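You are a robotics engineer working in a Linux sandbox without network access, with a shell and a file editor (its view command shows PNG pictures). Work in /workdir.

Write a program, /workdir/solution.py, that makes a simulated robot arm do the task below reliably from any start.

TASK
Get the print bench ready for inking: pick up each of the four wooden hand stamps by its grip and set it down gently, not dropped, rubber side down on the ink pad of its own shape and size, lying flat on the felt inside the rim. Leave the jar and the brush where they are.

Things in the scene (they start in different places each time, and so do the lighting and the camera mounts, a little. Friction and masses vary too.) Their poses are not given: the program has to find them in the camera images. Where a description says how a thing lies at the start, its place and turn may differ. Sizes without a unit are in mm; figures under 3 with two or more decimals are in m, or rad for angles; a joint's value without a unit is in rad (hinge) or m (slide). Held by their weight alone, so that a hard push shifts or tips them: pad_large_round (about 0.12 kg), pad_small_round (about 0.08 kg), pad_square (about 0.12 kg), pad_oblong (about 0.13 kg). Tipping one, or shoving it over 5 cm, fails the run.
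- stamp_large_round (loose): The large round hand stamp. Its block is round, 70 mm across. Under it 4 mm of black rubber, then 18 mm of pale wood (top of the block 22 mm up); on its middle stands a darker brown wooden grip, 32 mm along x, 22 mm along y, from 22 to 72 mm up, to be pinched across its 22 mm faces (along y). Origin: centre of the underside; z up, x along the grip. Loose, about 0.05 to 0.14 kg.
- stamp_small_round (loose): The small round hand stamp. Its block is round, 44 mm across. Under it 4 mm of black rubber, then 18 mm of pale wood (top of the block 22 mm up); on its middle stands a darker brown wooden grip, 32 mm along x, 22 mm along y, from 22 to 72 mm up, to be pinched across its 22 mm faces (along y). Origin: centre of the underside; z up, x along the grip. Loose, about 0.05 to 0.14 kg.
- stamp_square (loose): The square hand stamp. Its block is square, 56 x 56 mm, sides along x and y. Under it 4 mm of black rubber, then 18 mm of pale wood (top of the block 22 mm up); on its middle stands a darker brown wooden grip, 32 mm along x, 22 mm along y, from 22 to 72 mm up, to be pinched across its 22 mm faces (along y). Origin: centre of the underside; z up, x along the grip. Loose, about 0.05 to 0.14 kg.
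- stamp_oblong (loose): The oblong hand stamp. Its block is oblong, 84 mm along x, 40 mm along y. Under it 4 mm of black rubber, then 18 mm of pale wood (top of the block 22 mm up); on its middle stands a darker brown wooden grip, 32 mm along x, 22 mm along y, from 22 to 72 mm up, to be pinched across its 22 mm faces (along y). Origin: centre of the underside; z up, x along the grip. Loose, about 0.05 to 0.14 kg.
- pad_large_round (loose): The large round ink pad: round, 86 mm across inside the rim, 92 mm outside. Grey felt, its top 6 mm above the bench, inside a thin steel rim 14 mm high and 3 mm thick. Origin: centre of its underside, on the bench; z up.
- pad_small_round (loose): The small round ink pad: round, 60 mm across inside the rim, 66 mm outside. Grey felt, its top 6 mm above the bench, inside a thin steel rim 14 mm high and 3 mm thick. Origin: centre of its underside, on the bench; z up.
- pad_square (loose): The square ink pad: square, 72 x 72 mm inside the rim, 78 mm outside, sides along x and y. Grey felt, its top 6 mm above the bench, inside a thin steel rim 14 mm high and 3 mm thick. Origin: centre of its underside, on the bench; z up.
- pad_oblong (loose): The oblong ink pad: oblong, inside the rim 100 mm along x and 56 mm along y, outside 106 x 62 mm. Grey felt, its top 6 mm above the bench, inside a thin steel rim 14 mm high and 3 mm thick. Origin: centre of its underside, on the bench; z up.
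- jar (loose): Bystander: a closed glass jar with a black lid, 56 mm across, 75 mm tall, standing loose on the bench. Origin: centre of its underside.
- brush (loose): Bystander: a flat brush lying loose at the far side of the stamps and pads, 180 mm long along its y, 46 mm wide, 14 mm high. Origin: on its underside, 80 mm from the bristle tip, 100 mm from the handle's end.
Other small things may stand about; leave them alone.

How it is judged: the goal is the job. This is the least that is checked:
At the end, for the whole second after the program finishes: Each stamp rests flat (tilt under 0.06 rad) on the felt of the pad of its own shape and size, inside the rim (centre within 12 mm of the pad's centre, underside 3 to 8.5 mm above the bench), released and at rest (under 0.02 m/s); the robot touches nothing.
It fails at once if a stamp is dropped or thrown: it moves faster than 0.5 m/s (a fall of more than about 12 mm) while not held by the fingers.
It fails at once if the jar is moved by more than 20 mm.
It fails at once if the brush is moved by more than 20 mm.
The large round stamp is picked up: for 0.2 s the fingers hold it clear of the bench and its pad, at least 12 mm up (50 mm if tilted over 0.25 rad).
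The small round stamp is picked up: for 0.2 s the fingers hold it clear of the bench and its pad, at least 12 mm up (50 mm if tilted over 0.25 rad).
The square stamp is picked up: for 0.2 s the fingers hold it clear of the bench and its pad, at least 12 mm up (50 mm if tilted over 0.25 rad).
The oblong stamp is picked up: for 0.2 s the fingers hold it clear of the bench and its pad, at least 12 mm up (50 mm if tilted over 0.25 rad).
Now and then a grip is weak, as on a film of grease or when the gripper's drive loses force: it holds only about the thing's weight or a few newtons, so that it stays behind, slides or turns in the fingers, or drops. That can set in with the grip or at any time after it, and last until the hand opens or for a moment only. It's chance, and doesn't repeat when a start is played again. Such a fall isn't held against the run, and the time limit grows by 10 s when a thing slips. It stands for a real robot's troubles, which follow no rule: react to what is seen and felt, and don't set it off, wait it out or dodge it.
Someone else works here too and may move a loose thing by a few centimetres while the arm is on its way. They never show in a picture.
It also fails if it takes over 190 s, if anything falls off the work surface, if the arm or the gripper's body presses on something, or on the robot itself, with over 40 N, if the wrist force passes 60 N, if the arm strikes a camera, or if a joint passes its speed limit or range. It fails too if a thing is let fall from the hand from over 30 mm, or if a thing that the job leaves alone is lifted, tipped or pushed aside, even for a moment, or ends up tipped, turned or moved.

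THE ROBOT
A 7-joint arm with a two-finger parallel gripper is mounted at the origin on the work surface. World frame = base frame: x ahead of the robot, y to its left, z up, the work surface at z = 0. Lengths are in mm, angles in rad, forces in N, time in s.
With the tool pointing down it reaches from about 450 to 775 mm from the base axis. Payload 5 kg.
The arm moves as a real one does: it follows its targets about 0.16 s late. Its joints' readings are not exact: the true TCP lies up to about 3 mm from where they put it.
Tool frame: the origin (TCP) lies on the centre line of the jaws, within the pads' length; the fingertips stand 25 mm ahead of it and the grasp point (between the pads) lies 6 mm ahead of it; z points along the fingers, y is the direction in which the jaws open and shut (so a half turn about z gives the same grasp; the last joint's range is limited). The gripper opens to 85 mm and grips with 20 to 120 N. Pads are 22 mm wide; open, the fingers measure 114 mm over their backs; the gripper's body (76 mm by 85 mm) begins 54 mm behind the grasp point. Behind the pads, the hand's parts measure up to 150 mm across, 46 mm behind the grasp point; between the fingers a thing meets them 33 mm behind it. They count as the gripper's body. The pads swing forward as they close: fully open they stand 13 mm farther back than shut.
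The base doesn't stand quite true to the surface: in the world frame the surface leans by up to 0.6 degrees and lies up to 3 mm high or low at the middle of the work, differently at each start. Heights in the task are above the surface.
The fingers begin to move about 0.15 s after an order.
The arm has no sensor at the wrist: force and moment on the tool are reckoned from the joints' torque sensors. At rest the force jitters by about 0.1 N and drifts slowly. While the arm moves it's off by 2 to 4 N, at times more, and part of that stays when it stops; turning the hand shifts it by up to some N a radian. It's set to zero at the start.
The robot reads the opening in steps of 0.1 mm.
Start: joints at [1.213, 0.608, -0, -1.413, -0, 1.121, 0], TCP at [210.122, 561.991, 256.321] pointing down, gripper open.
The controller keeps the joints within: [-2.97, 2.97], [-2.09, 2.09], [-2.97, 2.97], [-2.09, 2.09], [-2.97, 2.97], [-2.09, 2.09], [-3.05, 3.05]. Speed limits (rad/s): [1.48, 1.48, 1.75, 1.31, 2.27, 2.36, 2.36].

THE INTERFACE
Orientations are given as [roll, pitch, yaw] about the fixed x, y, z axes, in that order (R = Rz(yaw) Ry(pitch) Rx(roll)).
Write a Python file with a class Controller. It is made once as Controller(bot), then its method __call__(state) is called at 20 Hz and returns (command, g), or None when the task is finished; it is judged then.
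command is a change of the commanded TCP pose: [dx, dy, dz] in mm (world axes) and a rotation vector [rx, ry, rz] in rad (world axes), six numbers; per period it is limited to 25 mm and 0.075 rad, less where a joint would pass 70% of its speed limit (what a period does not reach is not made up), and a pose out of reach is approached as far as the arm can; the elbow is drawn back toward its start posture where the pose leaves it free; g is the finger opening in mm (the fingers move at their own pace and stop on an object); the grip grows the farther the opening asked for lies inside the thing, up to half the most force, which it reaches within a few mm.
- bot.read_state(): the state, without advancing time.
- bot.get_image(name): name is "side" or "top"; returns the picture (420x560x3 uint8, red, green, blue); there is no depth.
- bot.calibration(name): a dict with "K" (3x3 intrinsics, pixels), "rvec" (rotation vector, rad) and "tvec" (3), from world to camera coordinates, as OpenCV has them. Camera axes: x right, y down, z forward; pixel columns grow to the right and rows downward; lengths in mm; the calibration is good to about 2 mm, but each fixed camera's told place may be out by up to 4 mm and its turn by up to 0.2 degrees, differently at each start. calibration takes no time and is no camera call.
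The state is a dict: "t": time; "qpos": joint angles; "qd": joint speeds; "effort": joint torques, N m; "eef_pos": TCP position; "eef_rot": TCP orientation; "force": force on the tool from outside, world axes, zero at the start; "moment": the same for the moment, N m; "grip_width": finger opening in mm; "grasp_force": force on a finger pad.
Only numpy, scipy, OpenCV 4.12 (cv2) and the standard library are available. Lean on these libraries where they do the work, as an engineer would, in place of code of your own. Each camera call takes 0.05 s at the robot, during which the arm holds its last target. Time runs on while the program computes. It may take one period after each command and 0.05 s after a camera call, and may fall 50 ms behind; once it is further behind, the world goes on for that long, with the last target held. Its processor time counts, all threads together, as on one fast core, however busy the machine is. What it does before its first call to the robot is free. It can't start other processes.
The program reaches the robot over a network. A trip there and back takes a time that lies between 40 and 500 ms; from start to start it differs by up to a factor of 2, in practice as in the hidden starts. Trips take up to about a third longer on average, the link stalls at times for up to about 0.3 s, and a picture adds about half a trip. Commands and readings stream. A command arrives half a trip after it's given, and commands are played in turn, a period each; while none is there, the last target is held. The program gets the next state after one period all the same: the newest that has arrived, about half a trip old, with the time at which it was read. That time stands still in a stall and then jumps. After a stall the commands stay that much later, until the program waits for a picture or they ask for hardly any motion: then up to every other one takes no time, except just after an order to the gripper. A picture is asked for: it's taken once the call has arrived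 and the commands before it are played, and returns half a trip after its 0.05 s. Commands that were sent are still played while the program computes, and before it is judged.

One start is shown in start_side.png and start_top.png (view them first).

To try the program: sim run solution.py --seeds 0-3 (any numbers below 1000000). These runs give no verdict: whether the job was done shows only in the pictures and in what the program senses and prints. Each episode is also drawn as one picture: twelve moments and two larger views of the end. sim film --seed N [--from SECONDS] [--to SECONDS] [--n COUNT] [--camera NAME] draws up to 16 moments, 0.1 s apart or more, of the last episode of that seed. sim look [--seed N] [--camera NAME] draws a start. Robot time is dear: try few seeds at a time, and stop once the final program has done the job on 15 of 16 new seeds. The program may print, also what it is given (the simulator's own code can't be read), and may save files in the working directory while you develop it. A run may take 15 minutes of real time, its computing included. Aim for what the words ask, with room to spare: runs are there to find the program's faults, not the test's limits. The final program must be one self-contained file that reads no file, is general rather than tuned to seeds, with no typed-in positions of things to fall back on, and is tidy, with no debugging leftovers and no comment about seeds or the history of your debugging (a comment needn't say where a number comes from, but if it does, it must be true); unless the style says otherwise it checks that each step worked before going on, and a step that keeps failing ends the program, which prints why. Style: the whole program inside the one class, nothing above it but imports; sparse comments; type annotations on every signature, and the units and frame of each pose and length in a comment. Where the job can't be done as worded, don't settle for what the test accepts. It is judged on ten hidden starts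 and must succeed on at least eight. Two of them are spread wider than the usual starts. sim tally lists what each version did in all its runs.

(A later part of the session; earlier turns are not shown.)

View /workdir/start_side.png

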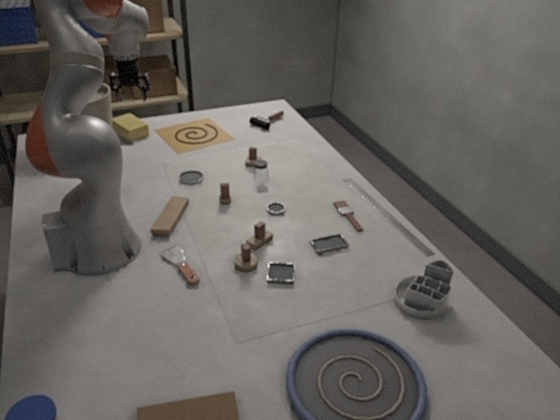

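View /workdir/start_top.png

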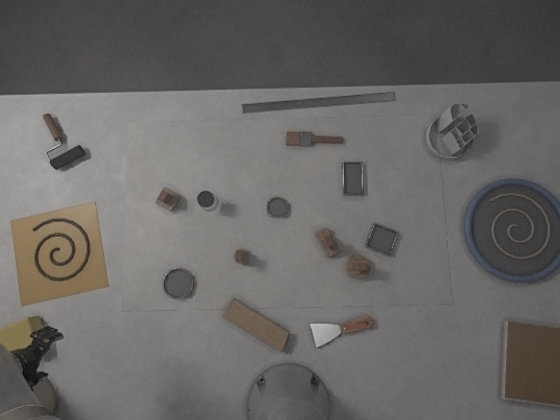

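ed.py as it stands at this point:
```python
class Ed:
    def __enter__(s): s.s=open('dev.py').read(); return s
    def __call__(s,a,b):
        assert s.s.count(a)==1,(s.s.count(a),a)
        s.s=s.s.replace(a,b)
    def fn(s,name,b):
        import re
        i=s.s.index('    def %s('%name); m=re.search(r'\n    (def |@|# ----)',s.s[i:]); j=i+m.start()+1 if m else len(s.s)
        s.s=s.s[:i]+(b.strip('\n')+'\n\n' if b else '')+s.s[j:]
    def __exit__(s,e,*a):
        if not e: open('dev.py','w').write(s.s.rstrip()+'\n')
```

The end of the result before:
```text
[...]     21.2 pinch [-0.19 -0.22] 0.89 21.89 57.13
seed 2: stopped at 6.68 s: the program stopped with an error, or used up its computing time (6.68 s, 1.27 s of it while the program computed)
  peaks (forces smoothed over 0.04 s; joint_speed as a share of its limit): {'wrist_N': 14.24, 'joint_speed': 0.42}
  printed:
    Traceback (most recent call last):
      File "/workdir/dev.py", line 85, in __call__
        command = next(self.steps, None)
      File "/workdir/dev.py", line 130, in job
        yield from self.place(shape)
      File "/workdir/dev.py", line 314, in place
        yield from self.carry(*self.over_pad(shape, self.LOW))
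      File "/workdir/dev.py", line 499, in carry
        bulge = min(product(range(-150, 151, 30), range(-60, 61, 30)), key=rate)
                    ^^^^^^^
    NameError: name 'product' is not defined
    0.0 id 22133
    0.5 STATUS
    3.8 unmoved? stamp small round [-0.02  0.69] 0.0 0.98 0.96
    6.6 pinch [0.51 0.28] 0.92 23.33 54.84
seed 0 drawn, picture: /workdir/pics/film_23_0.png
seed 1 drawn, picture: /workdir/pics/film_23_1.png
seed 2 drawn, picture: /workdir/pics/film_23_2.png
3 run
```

```bash
cd /workdir; python3 - <<'E'
from ed import Ed
with Ed() as r:
    r("from typing","from itertools import product\nfrom typing")
    r('''        self.opening = self.SHUT
        yield from self.await_fingers()
        self.look(["side"])
''','''        yield from self.set_fingers(self.SHUT)
        self.look(["side"])
        if self.state["grasp_force"] < 15 and self.state["grip_width"] > 17:
            print(f"The grip on the {shape} stamp is weak: gripping again.")
            yield from self.set_fingers(self.OPEN)
            yield from self.set_fingers(self.SHUT)
            self.look(["side"])
''')
    r('''        self.opening = self.OPEN
        yield from self.await_fingers()
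''','''        yield from self.set_fingers(self.OPEN)
''')
    r('''    def await_fingers(self) -> Generator:
''','''    def set_fingers(self, opening: float) -> Generator:
        """Asks for an opening (mm) and waits until the fingers have stopped."""
        self.opening = opening
''')
E
python3 -m pyflakes dev.py 2>&1 | head -5; sim run dev.py --seeds 0
```

```text
seed 0: ran (85.85 s, 4.83 s of it while the program computed)
  peaks (forces smoothed over 0.04 s; joint_speed as a share of its limit): {'wrist_N': 22.75, 'joint_speed': 0.56}
  printed:
    0.0 id 11310
    0.4 STATUS
    5.1 unmoved? stamp large round [0.34 0.29] 0.0 0.98 0.92
    7.9 pinch [-0.06 -0.42] 0.96 22.18 55.32
    7.9 carry 56.0 (-30, 0)
    11.3 held  0.97 [0.77 0.12 0.57] corr [-0.32 -0.35 -0.27]
    11.3 unmoved? pad large round [-0.15 -0.13] 0.0 0.94 0.87
    17.7 touch 5.49 r 495.31 peak 17.43
    22.2 STATUS | large round e=0.8 h=6 t=0.00 m=0.91,0.83
    26.1 unmoved? stamp small round [0.24 0.57] 0.0 0.98 1.0
    29.5 pinch [-0.28  0.02] 0.96 21.31 58.48
    29.5 carry 56.0 (-30, -30)
    33.6 held  0.96 [-0.5  -0.99 -1.88] corr [0.11 0.05 1.39]
    33.6 unmoved? pad small round [-0.3  -0.22] 0.0 0.94 1.0
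    38.8 touch 6.63 r 627.28 peak 16.66
    43.1 STATUS | large round e=0.6 h=6 t=0.00 m=0.91,0.83 | small round e=1.6 h=6 t=0.00 m=0.93,0.84
    46.4 unmoved? stamp square [0.15 0.48] 0.1 0.97 0.88
    The grip on the square stamp is weak: gripping again.
    50.9 pinch [0.64 0.01] 0.94 21.31 58.92
    50.9 carry 56.0 (30, 0)
    53.9 held  0.96 [ 0.44 -0.03  0.24] corr [-0.14  0.25 -0.15]
    53.9 unmoved? pad square [ 0.13 -0.09] 0.03 0.94 0.93
    59.4 touch 5.34 r 607.66 peak 18.71
    63.5 search stamp square 0.9 [0.73 0.12 0.  ]
    63.5   -> 0.9 [ 1.65  0.85 -5.99]
    63.5 MOVED stamp square 0.9 [ 1.67  0.86 -5.99] -0.01
    63.5 STATUS | large round e=0.4 h=6 t=0.00 m=0.91,0.84 | small round e=1.6 h=6 t=0.00 m=0.92,0.82 | square e=0.1 h=6 t=0.00 m=0.90,0.82
    66.5 unmoved? stamp oblong [0.35 0.31] 0.04 0.98 1.0
    69.2 pinch [-0.05  0.1 ] 0.96 21.31 58.41
    69.2 carry 56.0 (0, 0)
    71.9 held  0.95 [-1.02  0.19 -0.04] corr [ 0.7  -0.11  0.03]
    71.9 unmoved? pad oblong [ 0.15 -0.09] 0.01 0.9 1.0
    79.5 touch 5.73 r 444.66 peak 23.13
    83.5 search stamp square 0.89 [-0.02 -0.   -0.  ]
    83.5   -> 0.9 [ 0.89  0.75 -6.  ]
    83.5 MOVED stamp square 0.89 [ 0.94  0.72 -6.  ] 0.0
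    83.5 search pad oblong 0.78 [0.52 0.16 0.  ]
    83.5   -> 0.66 [  12.42 -863.75   -3.76]
    83.5 STATUS | large round e=0.5 h=6 t=0.00 m=0.91,0.82 | small round e=1.4 h=6 t=0.00 m=0.92,0.81 | square e=0.6 h=6 t=0.00 m=0.89,0.83 | oblong e=1.7 h=6 t=0.00 m=0.90,0.78
    All four stamps are seen seated on their pads.
seed 0 drawn, picture: /workdir/pics/film_24_0.png
1 run
```

```bash
cd /workdir; python3 - <<'E'
from ed import Ed
with Ed() as r:
    r('if found.match["top"] < 0.9 and (thing.kind == "stamp" or found.match["top"] < 0.8):','if found.match["top"] < (0.85 if thing.kind == "stamp" else self.GOOD_MATCH):')
    r('max(0.87, found.match["top"])','max(0.8, found.match["top"] + 0.03)')
E
sim run dev.py --seeds 2-7 > o1.txt; grep -v -e pinch -e printed -e drawn o1.txt | cut -c1-190
```

View /workdir/pics/film_24_0.png

```text
seed 2: ran (122.97 s, 6.45 s of it while the program computed)
  peaks (forces smoothed over 0.04 s; joint_speed as a share of its limit): {'wrist_N': 19.18, 'joint_speed': 0.46}; upsets: ['stamp_large_round was moved 19 mm at 8.7 s']
    0.0 id 22133
    0.5 STATUS
    3.8 unmoved? stamp small round [0.01 0.66] 0.0 0.98 0.96
    6.6 carry 56.0 (-30, 0)
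    10.5 HELD UNSEEN 0.94 0.28
    10.5 unmoved? pad small round [ 0.04 -0.06] 0.0 0.93 1.0
    17.0 touch 4.31 r 572.47 peak 18.26
    21.8 MOVED stamp large round 0.98 [16.66 -9.48  0.06] -0.02
    21.8 MOVED stamp small round 0.9 [-2.38  4.06  0.  ] -0.12
    21.8 STATUS | small round e=3.8 h=6 t=0.00 m=0.90,0.81
    25.2 unmoved? stamp large round [0.25 0.39] 0.0 0.98 1.0
    The large round stamp needs another try: the fingers closed to 30 mm with 50 N.
    32.6 STATUS | small round e=3.3 h=6 t=0.00 m=0.90,0.80
    35.8 unmoved? stamp large round [0.23 0.51] 0.0 0.98 1.0
    The large round stamp needs another try: the fingers closed to 27 mm with 52 N.
    43.0 STATUS | small round e=3.4 h=6 t=0.00 m=0.89,0.82
    46.3 unmoved? stamp large round [0.12 0.51] 0.0 0.98 1.0
    The large round stamp needs another try: the fingers closed to 25 mm with 53 N.
    53.5 STATUS | small round e=3.4 h=6 t=0.00 m=0.89,0.82
    56.7 unmoved? stamp large round [0.07 0.38] 0.0 0.98 1.0
    59.4 carry 56.0 (90, -30)
    63.7 held  0.94 [0.42 0.49 0.68] corr [-0.06 -0.17 -0.46]
    63.7 unmoved? pad large round [0.13 0.27] 0.0 0.94 0.75
    70.1 touch 4.99 r 549.68 peak 12.83
    75.6 search pad large round 0.7 [-1.11 -1.57 -0.01]
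    75.6 STATUS | large round e=1.2 h=6 t=0.00 m=0.91,0.70 | small round e=3.7 h=6 t=0.00 m=0.90,0.83
    79.6 unmoved? stamp square [0.34 0.47] 0.01 0.98 0.81
    82.4 carry 56.0 (-90, 60)
    88.3 held  0.96 [-0.64  0.36  0.21] corr [ 0.16 -0.5  -0.03]
    88.3 unmoved? pad square [0.83 0.35] 0.07 0.95 0.8
    93.5 touch 7.51 r 587.99 peak 20.02
    97.6 STATUS | large round e=1.5 h=6 t=0.00 m=0.91,0.76 | small round e=3.4 h=6 t=0.00 m=0.89,0.83 | square e=0.8 h=6 t=0.00 m=0.86,0.84
    100.3 unmoved? stamp oblong [0.04 0.51] 0.01 0.97 1.0
    103.0 carry 118.0 (-150, 0)
    109.8 held  0.95 [0.65 0.6  1.06] corr [-0.45 -0.4  -0.39]
    109.8 unmoved? pad oblong [-0.53 -0.36] 0.02 0.92 0.85
    115.6 touch 4.52 r 635.37 peak 18.18
    120.9 STATUS | large round e=2.0 h=6 t=0.00 m=0.90,0.74 | small round e=3.6 h=6 t=0.00 m=0.89,0.83 | square e=1.0 h=6 t=0.00 m=0.86,0.84 | oblong e=1.4 h=6 t=0.00 m=0.90,0.78
    All four stamps are seen seated on their pads.
seed 3: ran (112.3 s, 7.05 s of it while the program computed)
  peaks (forces smoothed over 0.04 s; joint_speed as a share of its limit): {'wrist_N': 18.71, 'joint_speed': 0.48}; upsets: ['stamp_large_round was moved 25 mm at 2.6 s']
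    0.0 id 208
    0.6 STATUS
    4.6 unmoved? stamp small round [0.35 0.45] 0.0 0.97 1.0
    7.8 carry 56.0 (-30, 0)
    11.0 held  0.94 [ 3.29 -0.26  0.96] corr [-1.71  0.13 -0.59]
    11.0 unmoved? pad small round [ 0.26 -0.1 ] 0.0 0.93 1.0
    20.6 touch 4.77 r 421.34 peak 18.07
    24.8 MOVED stamp large round 0.97 [-12.43  21.59  -0.05] 0.0
    24.8 MOVED stamp small round 0.93 [6.68 4.46 0.02] 0.06
    24.8 STATUS | small round e=6.8 h=6 t=0.00 m=0.93,0.83
    27.6 unmoved? stamp large round [-0.01  0.09] 0.0 0.98 0.84
    30.5 carry 118.0 (-120, 0)
    37.6 held  0.95 [-1.14  1.08  0.5 ] corr [ 0.69 -0.99 -0.24]
    37.6 unmoved? pad large round [0.02 0.32] 0.0 0.92 0.81
    43.6 touch 5.06 r 666.37 peak 12.87
    49.2 MOVED stamp large round 0.94 [3.96 9.61 0.02] -0.08
    49.2 STATUS | large round e=9.9 h=0 t=0.00 m=0.94,0.81 | small round e=6.7 h=6 t=0.00 m=0.93,0.83
    53.4 unmoved? stamp square [-0.39  0.37] 0.06 0.97 1.0
    The square stamp needs another try: the fingers closed to 32 mm with 58 N.
    61.4 STATUS | large round e=11.9 h=0 t=0.00 m=0.95,0.82 | small round e=6.7 h=6 t=0.00 m=0.93,0.83
    65.5 unmoved? stamp square [-0.35  0.4 ] 0.06 0.97 1.0
    The square stamp needs another try: the fingers closed to 32 mm with 58 N.
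    73.5 STATUS | large round e=13.4 h=0 t=0.00 m=0.96,0.82 | small round e=6.6 h=6 t=0.00 m=0.93,0.83
    77.5 unmoved? stamp square [-0.38  0.4 ] 0.06 0.97 1.0
    The square stamp needs another try: the fingers closed to 32 mm with 58 N.
    85.9 STATUS | large round e=13.9 h=0 t=0.00 m=0.96,0.83 | small round e=6.5 h=6 t=0.00 m=0.93,0.83
    89.9 unmoved? stamp square [-0.34  0.57] 0.08 0.97 1.0
    The square stamp needs another try: the fingers closed to 32 mm with 58 N.
    98.1 STATUS | large round e=14.5 h=0 t=0.00 m=0.96,0.82 | small round e=6.6 h=6 t=0.00 m=0.93,0.83
    102.1 unmoved? stamp square [-0.39  0.45] 0.05 0.97 1.0
    The square stamp needs another try: the fingers closed to 32 mm with 58 N.
    110.1 STATUS | large round e=14.5 h=0 t=0.00 m=0.96,0.83 | small round e=6.6 h=6 t=0.00 m=0.93,0.83
    Giving up on the square stamp, out of tries or time: the fingers closed to 32 mm with 58 N.
seed 4: ran (124.97 s, 6.83 s of it while the program computed)
  peaks (forces smoothed over 0.04 s; joint_speed as a share of its limit): {'wrist_N': 19.51, 'joint_speed': 0.46}
    0.0 id 3006
    0.5 STATUS
    4.7 unmoved? stamp large round [0.21 0.14] 0.0 0.97 1.0
    7.7 carry 56.0 (-30, 0)
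    11.2 held  0.96 [2.26 2.42 4.44] corr [-1.15 -1.02 -2.34]
    11.2 unmoved? pad large round [ 0.49 -0.08] 0.0 0.93 0.55
    15.6 touch 6.39 r 682.86 peak 5.34
    20.9 MOVED stamp large round 0.9 [0.45 6.1  0.  ] 0.1
    20.9 STATUS | large round e=4.7 h=6 t=0.00 m=0.90,0.83
    23.9 unmoved? stamp square [-0.13  0.26] 0.05 0.97 0.99
    26.8 carry 118.0 (-30, 0)
    32.2 held  0.97 [-0.69  0.48  0.34] corr [ 0.32 -0.41  0.08]
    32.2 unmoved? pad square [-0.29 -0.01] 0.02 0.94 0.88
    39.3 touch 6.18 r 507.29 peak 20.16
    44.4 STATUS | large round e=4.9 h=6 t=0.00 m=0.89,0.83 | square e=2.6 h=6 t=0.00 m=0.91,0.87
    47.7 unmoved? stamp oblong [ 0.28 -0.02] 0.05 0.96 0.97
    50.6 carry 118.0 (-90, 30)
    57.3 held  0.96 [-3.13 -0.48 -1.86] corr [1.84 0.36 1.32]
    57.3 unmoved? pad oblong [ 0.68 -0.24] 0.02 0.93 0.85
    63.1 touch 6.84 r 588.55 peak 17.08
    68.6 STATUS | large round e=4.9 h=6 t=0.00 m=0.89,0.82 | square e=2.6 h=6 t=0.00 m=0.91,0.87 | oblong e=2.6 h=6 t=0.00 m=0.90,0.88
    72.0 unmoved? stamp small round [ 0.17 -0.  ] 0.0 0.97 0.95
    The grip on the small round stamp is weak: gripping again.
    The small round stamp needs another try: the fingers closed to 31 mm with 59 N.
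    83.0 STATUS | large round e=4.7 h=6 t=0.00 m=0.88,0.82 | square e=2.4 h=6 t=0.00 m=0.91,0.87 | oblong e=2.8 h=6 t=0.00 m=0.90,0.89
    85.8 unmoved? stamp small round [0.32 0.28] 0.0 0.95 0.94
    The small round stamp needs another try: the fingers closed to 31 mm with 60 N.
    92.8 STATUS | large round e=4.7 h=6 t=0.00 m=0.87,0.82 | square e=2.3 h=6 t=0.00 m=0.91,0.87 | oblong e=2.7 h=6 t=0.00 m=0.90,0.89
    95.7 unmoved? stamp small round [0.34 0.12] 0.0 0.95 0.97
    The small round stamp needs another try: the fingers closed to 31 mm with 59 N.
    102.7 STATUS | large round e=4.7 h=6 t=0.00 m=0.87,0.82 | square e=2.3 h=6 t=0.00 m=0.91,0.87 | oblong e=2.7 h=6 t=0.00 m=0.90,0.88
    105.6 unmoved? stamp small round [0.39 0.27] 0.0 0.95 0.95
    The small round stamp needs another try: the fingers closed to 31 mm with 60 N.
    112.9 STATUS | large round e=4.7 h=6 t=0.00 m=0.87,0.82 | square e=2.3 h=6 t=0.00 m=0.91,0.87 | oblong e=2.7 h=6 t=0.00 m=0.90,0.89
    115.9 unmoved? stamp small round [0.09 0.23] 0.0 0.95 0.94
    The small round stamp needs another try: the fingers closed to 31 mm with 60 N.
    123.0 STATUS | large round e=4.7 h=6 t=0.00 m=0.87,0.82 | square e=2.3 h=6 t=0.00 m=0.91,0.87 | oblong e=2.6 h=6 t=0.00 m=0.90,0.89
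    Giving up on the small round stamp, out of tries or time: the fingers closed to 31 mm with 60 N.
seed 5: ran (91.72 s, 4.67 s of it while the program computed)
  peaks (forces smoothed over 0.04 s; joint_speed as a share of its limit): {'wrist_N': 18.34, 'joint_speed': 0.52}
    0.0 id 3052
    0.4 STATUS
    3.6 unmoved? stamp large round [ 0.23 -0.13] 0.0 0.96 1.0
    6.3 carry 56.0 (-120, 30)
    12.0 held  0.94 [-0.1   2.59  3.62] corr [ 0.06 -1.18 -2.77]
    12.0 unmoved? pad large round [ 0.07 -0.03] 0.0 0.96 0.9
    17.0 touch 5.74 r 612.84 peak 13.75
    21.6 STATUS | large round e=2.7 h=6 t=0.00 m=0.87,0.85
    24.9 unmoved? stamp small round [0.52 2.29] 0.0 0.93 0.99
    31.6 carry 56.0 (-90, 0)
    37.6 HELD UNSEEN 0.89 0.27
    37.6 unmoved? pad small round [0.15 0.29] 0.0 0.96 0.96
    45.9 touch 3.81 r 431.58 peak 18.91
    51.2 MOVED pad small round 0.75 [0.35 2.14 0.01] 0.31
    51.2 STATUS | large round e=2.9 h=6 t=0.00 m=0.87,0.85 | small round e=2.0 h=6 t=0.00 m=0.85,0.75
    55.2 unmoved? stamp square [0.57 0.92] 0.05 0.96 1.0
    57.9 carry 56.0 (0, 0)
    60.8 held  0.93 [ 1.48 -0.83 -0.04] corr [-0.9   0.65 -0.02]
    60.8 unmoved? pad square [-0.36 -0.13] 0.02 0.95 0.86
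    65.6 touch 6.26 r 672.13 peak 16.05
    70.6 STATUS | large round e=2.8 h=6 t=0.00 m=0.88,0.86 | small round e=2.8 h=6 t=0.00 m=0.87,0.78 | square e=2.4 h=6 t=0.00 m=0.88,0.80
    73.9 unmoved? stamp oblong [0.1  0.16] 0.02 0.98 0.96
    76.6 carry 56.0 (0, 0)
    76.8 WEAK
    79.0 held FALTERED 0.95 [ 0.16 -0.3  -0.42] corr [-0.23  0.07  0.56]
    79.0 unmoved? pad oblong [ 0.15 -0.36] 0.04 0.96 1.0
    85.5 touch 5.72 r 497.18 peak 3.24
    89.7 STATUS | large round e=2.9 h=6 t=0.00 m=0.87,0.85 | small round e=3.7 h=6 t=0.00 m=0.89,0.77 | square e=3.4 h=6 t=0.00 m=0.90,0.80 | oblong e=1.6 h=6 t=0.00 m=0.85,0.86
    All four stamps are seen seated on their pads.
seed 6: ran (84.54 s, 4.82 s of it while the program computed)
  peaks (forces smoothed over 0.04 s; joint_speed as a share of its limit): {'wrist_N': 19.61, 'joint_speed': 0.47}
    0.0 id 22962
    0.5 STATUS
    3.6 unmoved? stamp large round [-0.01 -0.24] 0.0 0.76 1.0
    6.5 carry 56.0 (-60, 0)
    10.6 held  0.91 [0.17 2.26 3.59] corr [ 0.23 -1.03 -2.39]
    10.6 unmoved? pad large round [-0.5   0.34] 0.0 0.97 0.93
    15.4 touch 6.52 r 646.72 peak 17.88
    20.1 STATUS | large round e=3.0 h=6 t=0.00 m=0.91,0.78
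    24.1 unmoved? stamp small round [ 0.06 -0.05] 0.0 0.97 0.89
    26.8 carry 56.0 (-120, 0)
    32.0 HELD UNSEEN 0.9 0.28
    32.0 unmoved? pad small round [0.22 0.18] 0.0 0.97 1.0
    37.6 touch 5.21 r 654.96 peak 15.34
    41.6 STATUS | large round e=2.9 h=6 t=0.00 m=0.91,0.78 | small round e=2.3 h=6 t=0.00 m=0.89,0.82
    44.2 unmoved? stamp square [0.25 0.62] 0.1 0.94 1.0
    47.1 carry 56.0 (-30, 0)
    50.3 held  0.92 [0.27 0.33 0.68] corr [-0.15  0.12 -0.4 ]
    50.3 unmoved? pad square [0.25 0.3 ] 0.0 0.97 0.92
    56.9 touch 5.63 r 520.18 peak 21.96
    61.1 STATUS | large round e=3.0 h=6 t=0.00 m=0.90,0.78 | small round e=1.9 h=6 t=0.00 m=0.89,0.80 | square e=0.2 h=6 t=0.00 m=0.88,0.80
    65.2 unmoved? stamp oblong [0.54 0.07] 0.01 0.97 0.99
    68.0 carry 56.0 (-30, 0)
    71.5 held  0.89 [0.91 0.29 0.93] corr [-0.64 -0.45 -0.42]
    71.5 unmoved? pad oblong [-1.02 -0.12] 0.0 0.96 1.0
    77.8 touch 5.39 r 562.1 peak 17.98
    82.5 STATUS | large round e=2.9 h=6 t=0.00 m=0.90,0.78 | small round e=1.7 h=6 t=0.00 m=0.89,0.79 | square e=0.3 h=6 t=0.00 m=0.88,0.79 | oblong e=3.4 h=6 t=0.00 m=0.89,0.84
    All four stamps are seen seated on their pads.
seed 7: ran (121.31 s, 5.73 s of it while the program computed)
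  peaks (forces smoothed over 0.04 s; joint_speed as a share of its limit): {'wrist_N': 18.22, 'joint_speed': 0.47}
    0.0 id 6199
    0.6 STATUS
    4.8 unmoved? stamp large round [-0.4   0.21] 0.0 0.97 1.0
    7.7 carry 56.0 (0, 0)
    10.1 held  0.96 [-0.03  1.69  2.27] corr [ 0.05 -0.74 -1.08]
    10.1 unmoved? pad large round [ 0.1  -0.02] 0.0 0.92 0.87
    16.1 touch 5.75 r 630.6 peak 18.37
    21.1 STATUS | large round e=2.2 h=6 t=0.00 m=0.90,0.81
    24.1 unmoved? stamp small round [-0.06  0.26] 0.0 0.96 1.0
    26.9 carry 118.0 (0, 0)
    33.0 held  0.95 [-1.89  1.74  0.71] corr [ 1.43 -1.28 -0.53]
    33.0 unmoved? pad small round [-0.01 -0.03] 0.0 0.93 0.96
    38.5 touch 5.64 r 709.6 peak 15.39
    44.8 MOVED stamp small round 0.86 [-0.41  6.08  0.04] -0.03
    44.8 STATUS | large round e=2.1 h=6 t=0.00 m=0.89,0.82 | small round e=5.6 h=6 t=0.00 m=0.86,0.74
    49.3 unmoved? stamp square [0.12 0.05] 0.01 0.98 0.95
    52.2 carry 118.0 (0, -60)
    59.2 held FALTERED 0.93 [ -2.7   -5.46 -11.15] corr [ 1.65 -0.3  14.22]
    59.2 unmoved? pad square [-0.02 -0.15] 0.05 0.92 0.8
    74.3 touch 7.25 r 465.34 peak 18.95
    78.4 STATUS | large round e=1.9 h=6 t=0.00 m=0.88,0.82 | small round e=5.7 h=6 t=0.00 m=0.86,0.73 | square e=2.7 h=6 t=0.00 m=0.88,0.78
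    81.8 unmoved? stamp oblong [0.06 0.28] 0.06 0.97 1.0
    84.8 carry 56.0 (0, 0)
    87.8 held  0.92 [ 1.13 -0.29  0.03] corr [-0.82 -0.27  0.08]
    87.8 unmoved? pad oblong [0.31 0.01] 0.01 0.96 1.0
    94.4 touch 6.49 r 560.44 peak 11.55
    98.3 search pad small round 0.71 [-0.01  0.01 -0.  ]
    98.3   -> 0.65 [-44.73 -24.32  -0.6 ]
    98.3 STATUS | large round e=2.0 h=6 t=0.00 m=0.88,0.82 | small round e=5.8 h=6 t=0.00 m=0.86,0.71 | square e=3.0 h=6 t=0.00 m=0.88,0.78 | oblong e=1.7 h=6 t=0.00 m=0.85,0.84
    103.0 unmoved? stamp small round [0.2  0.48] 0.0 0.94 1.0
    105.9 carry 56.0 (0, 0)
    107.8 held  0.96 [0.4  0.36 0.65] corr [-0.17  0.13 -0.35]
    107.8 unmoved? pad small round [-0.38  0.  ] 0.0 0.92 0.95
    113.1 touch 5.99 r 711.03 peak 14.02
    119.1 search stamp oblong 0.85 [-0.02 -0.06 -0.  ]
    119.1   -> 0.85 [ 0.67  1.91 -5.98]
    119.1 STATUS | large round e=2.1 h=6 t=0.00 m=0.88,0.82 | small round e=0.5 h=6 t=0.00 m=0.90,0.79 | square e=2.9 h=6 t=0.00 m=0.88,0.77 | oblong e=1.6 h=6 t=0.00 m=0.85,0.83
    All four stamps are seen seated on their pads.
6 run
```

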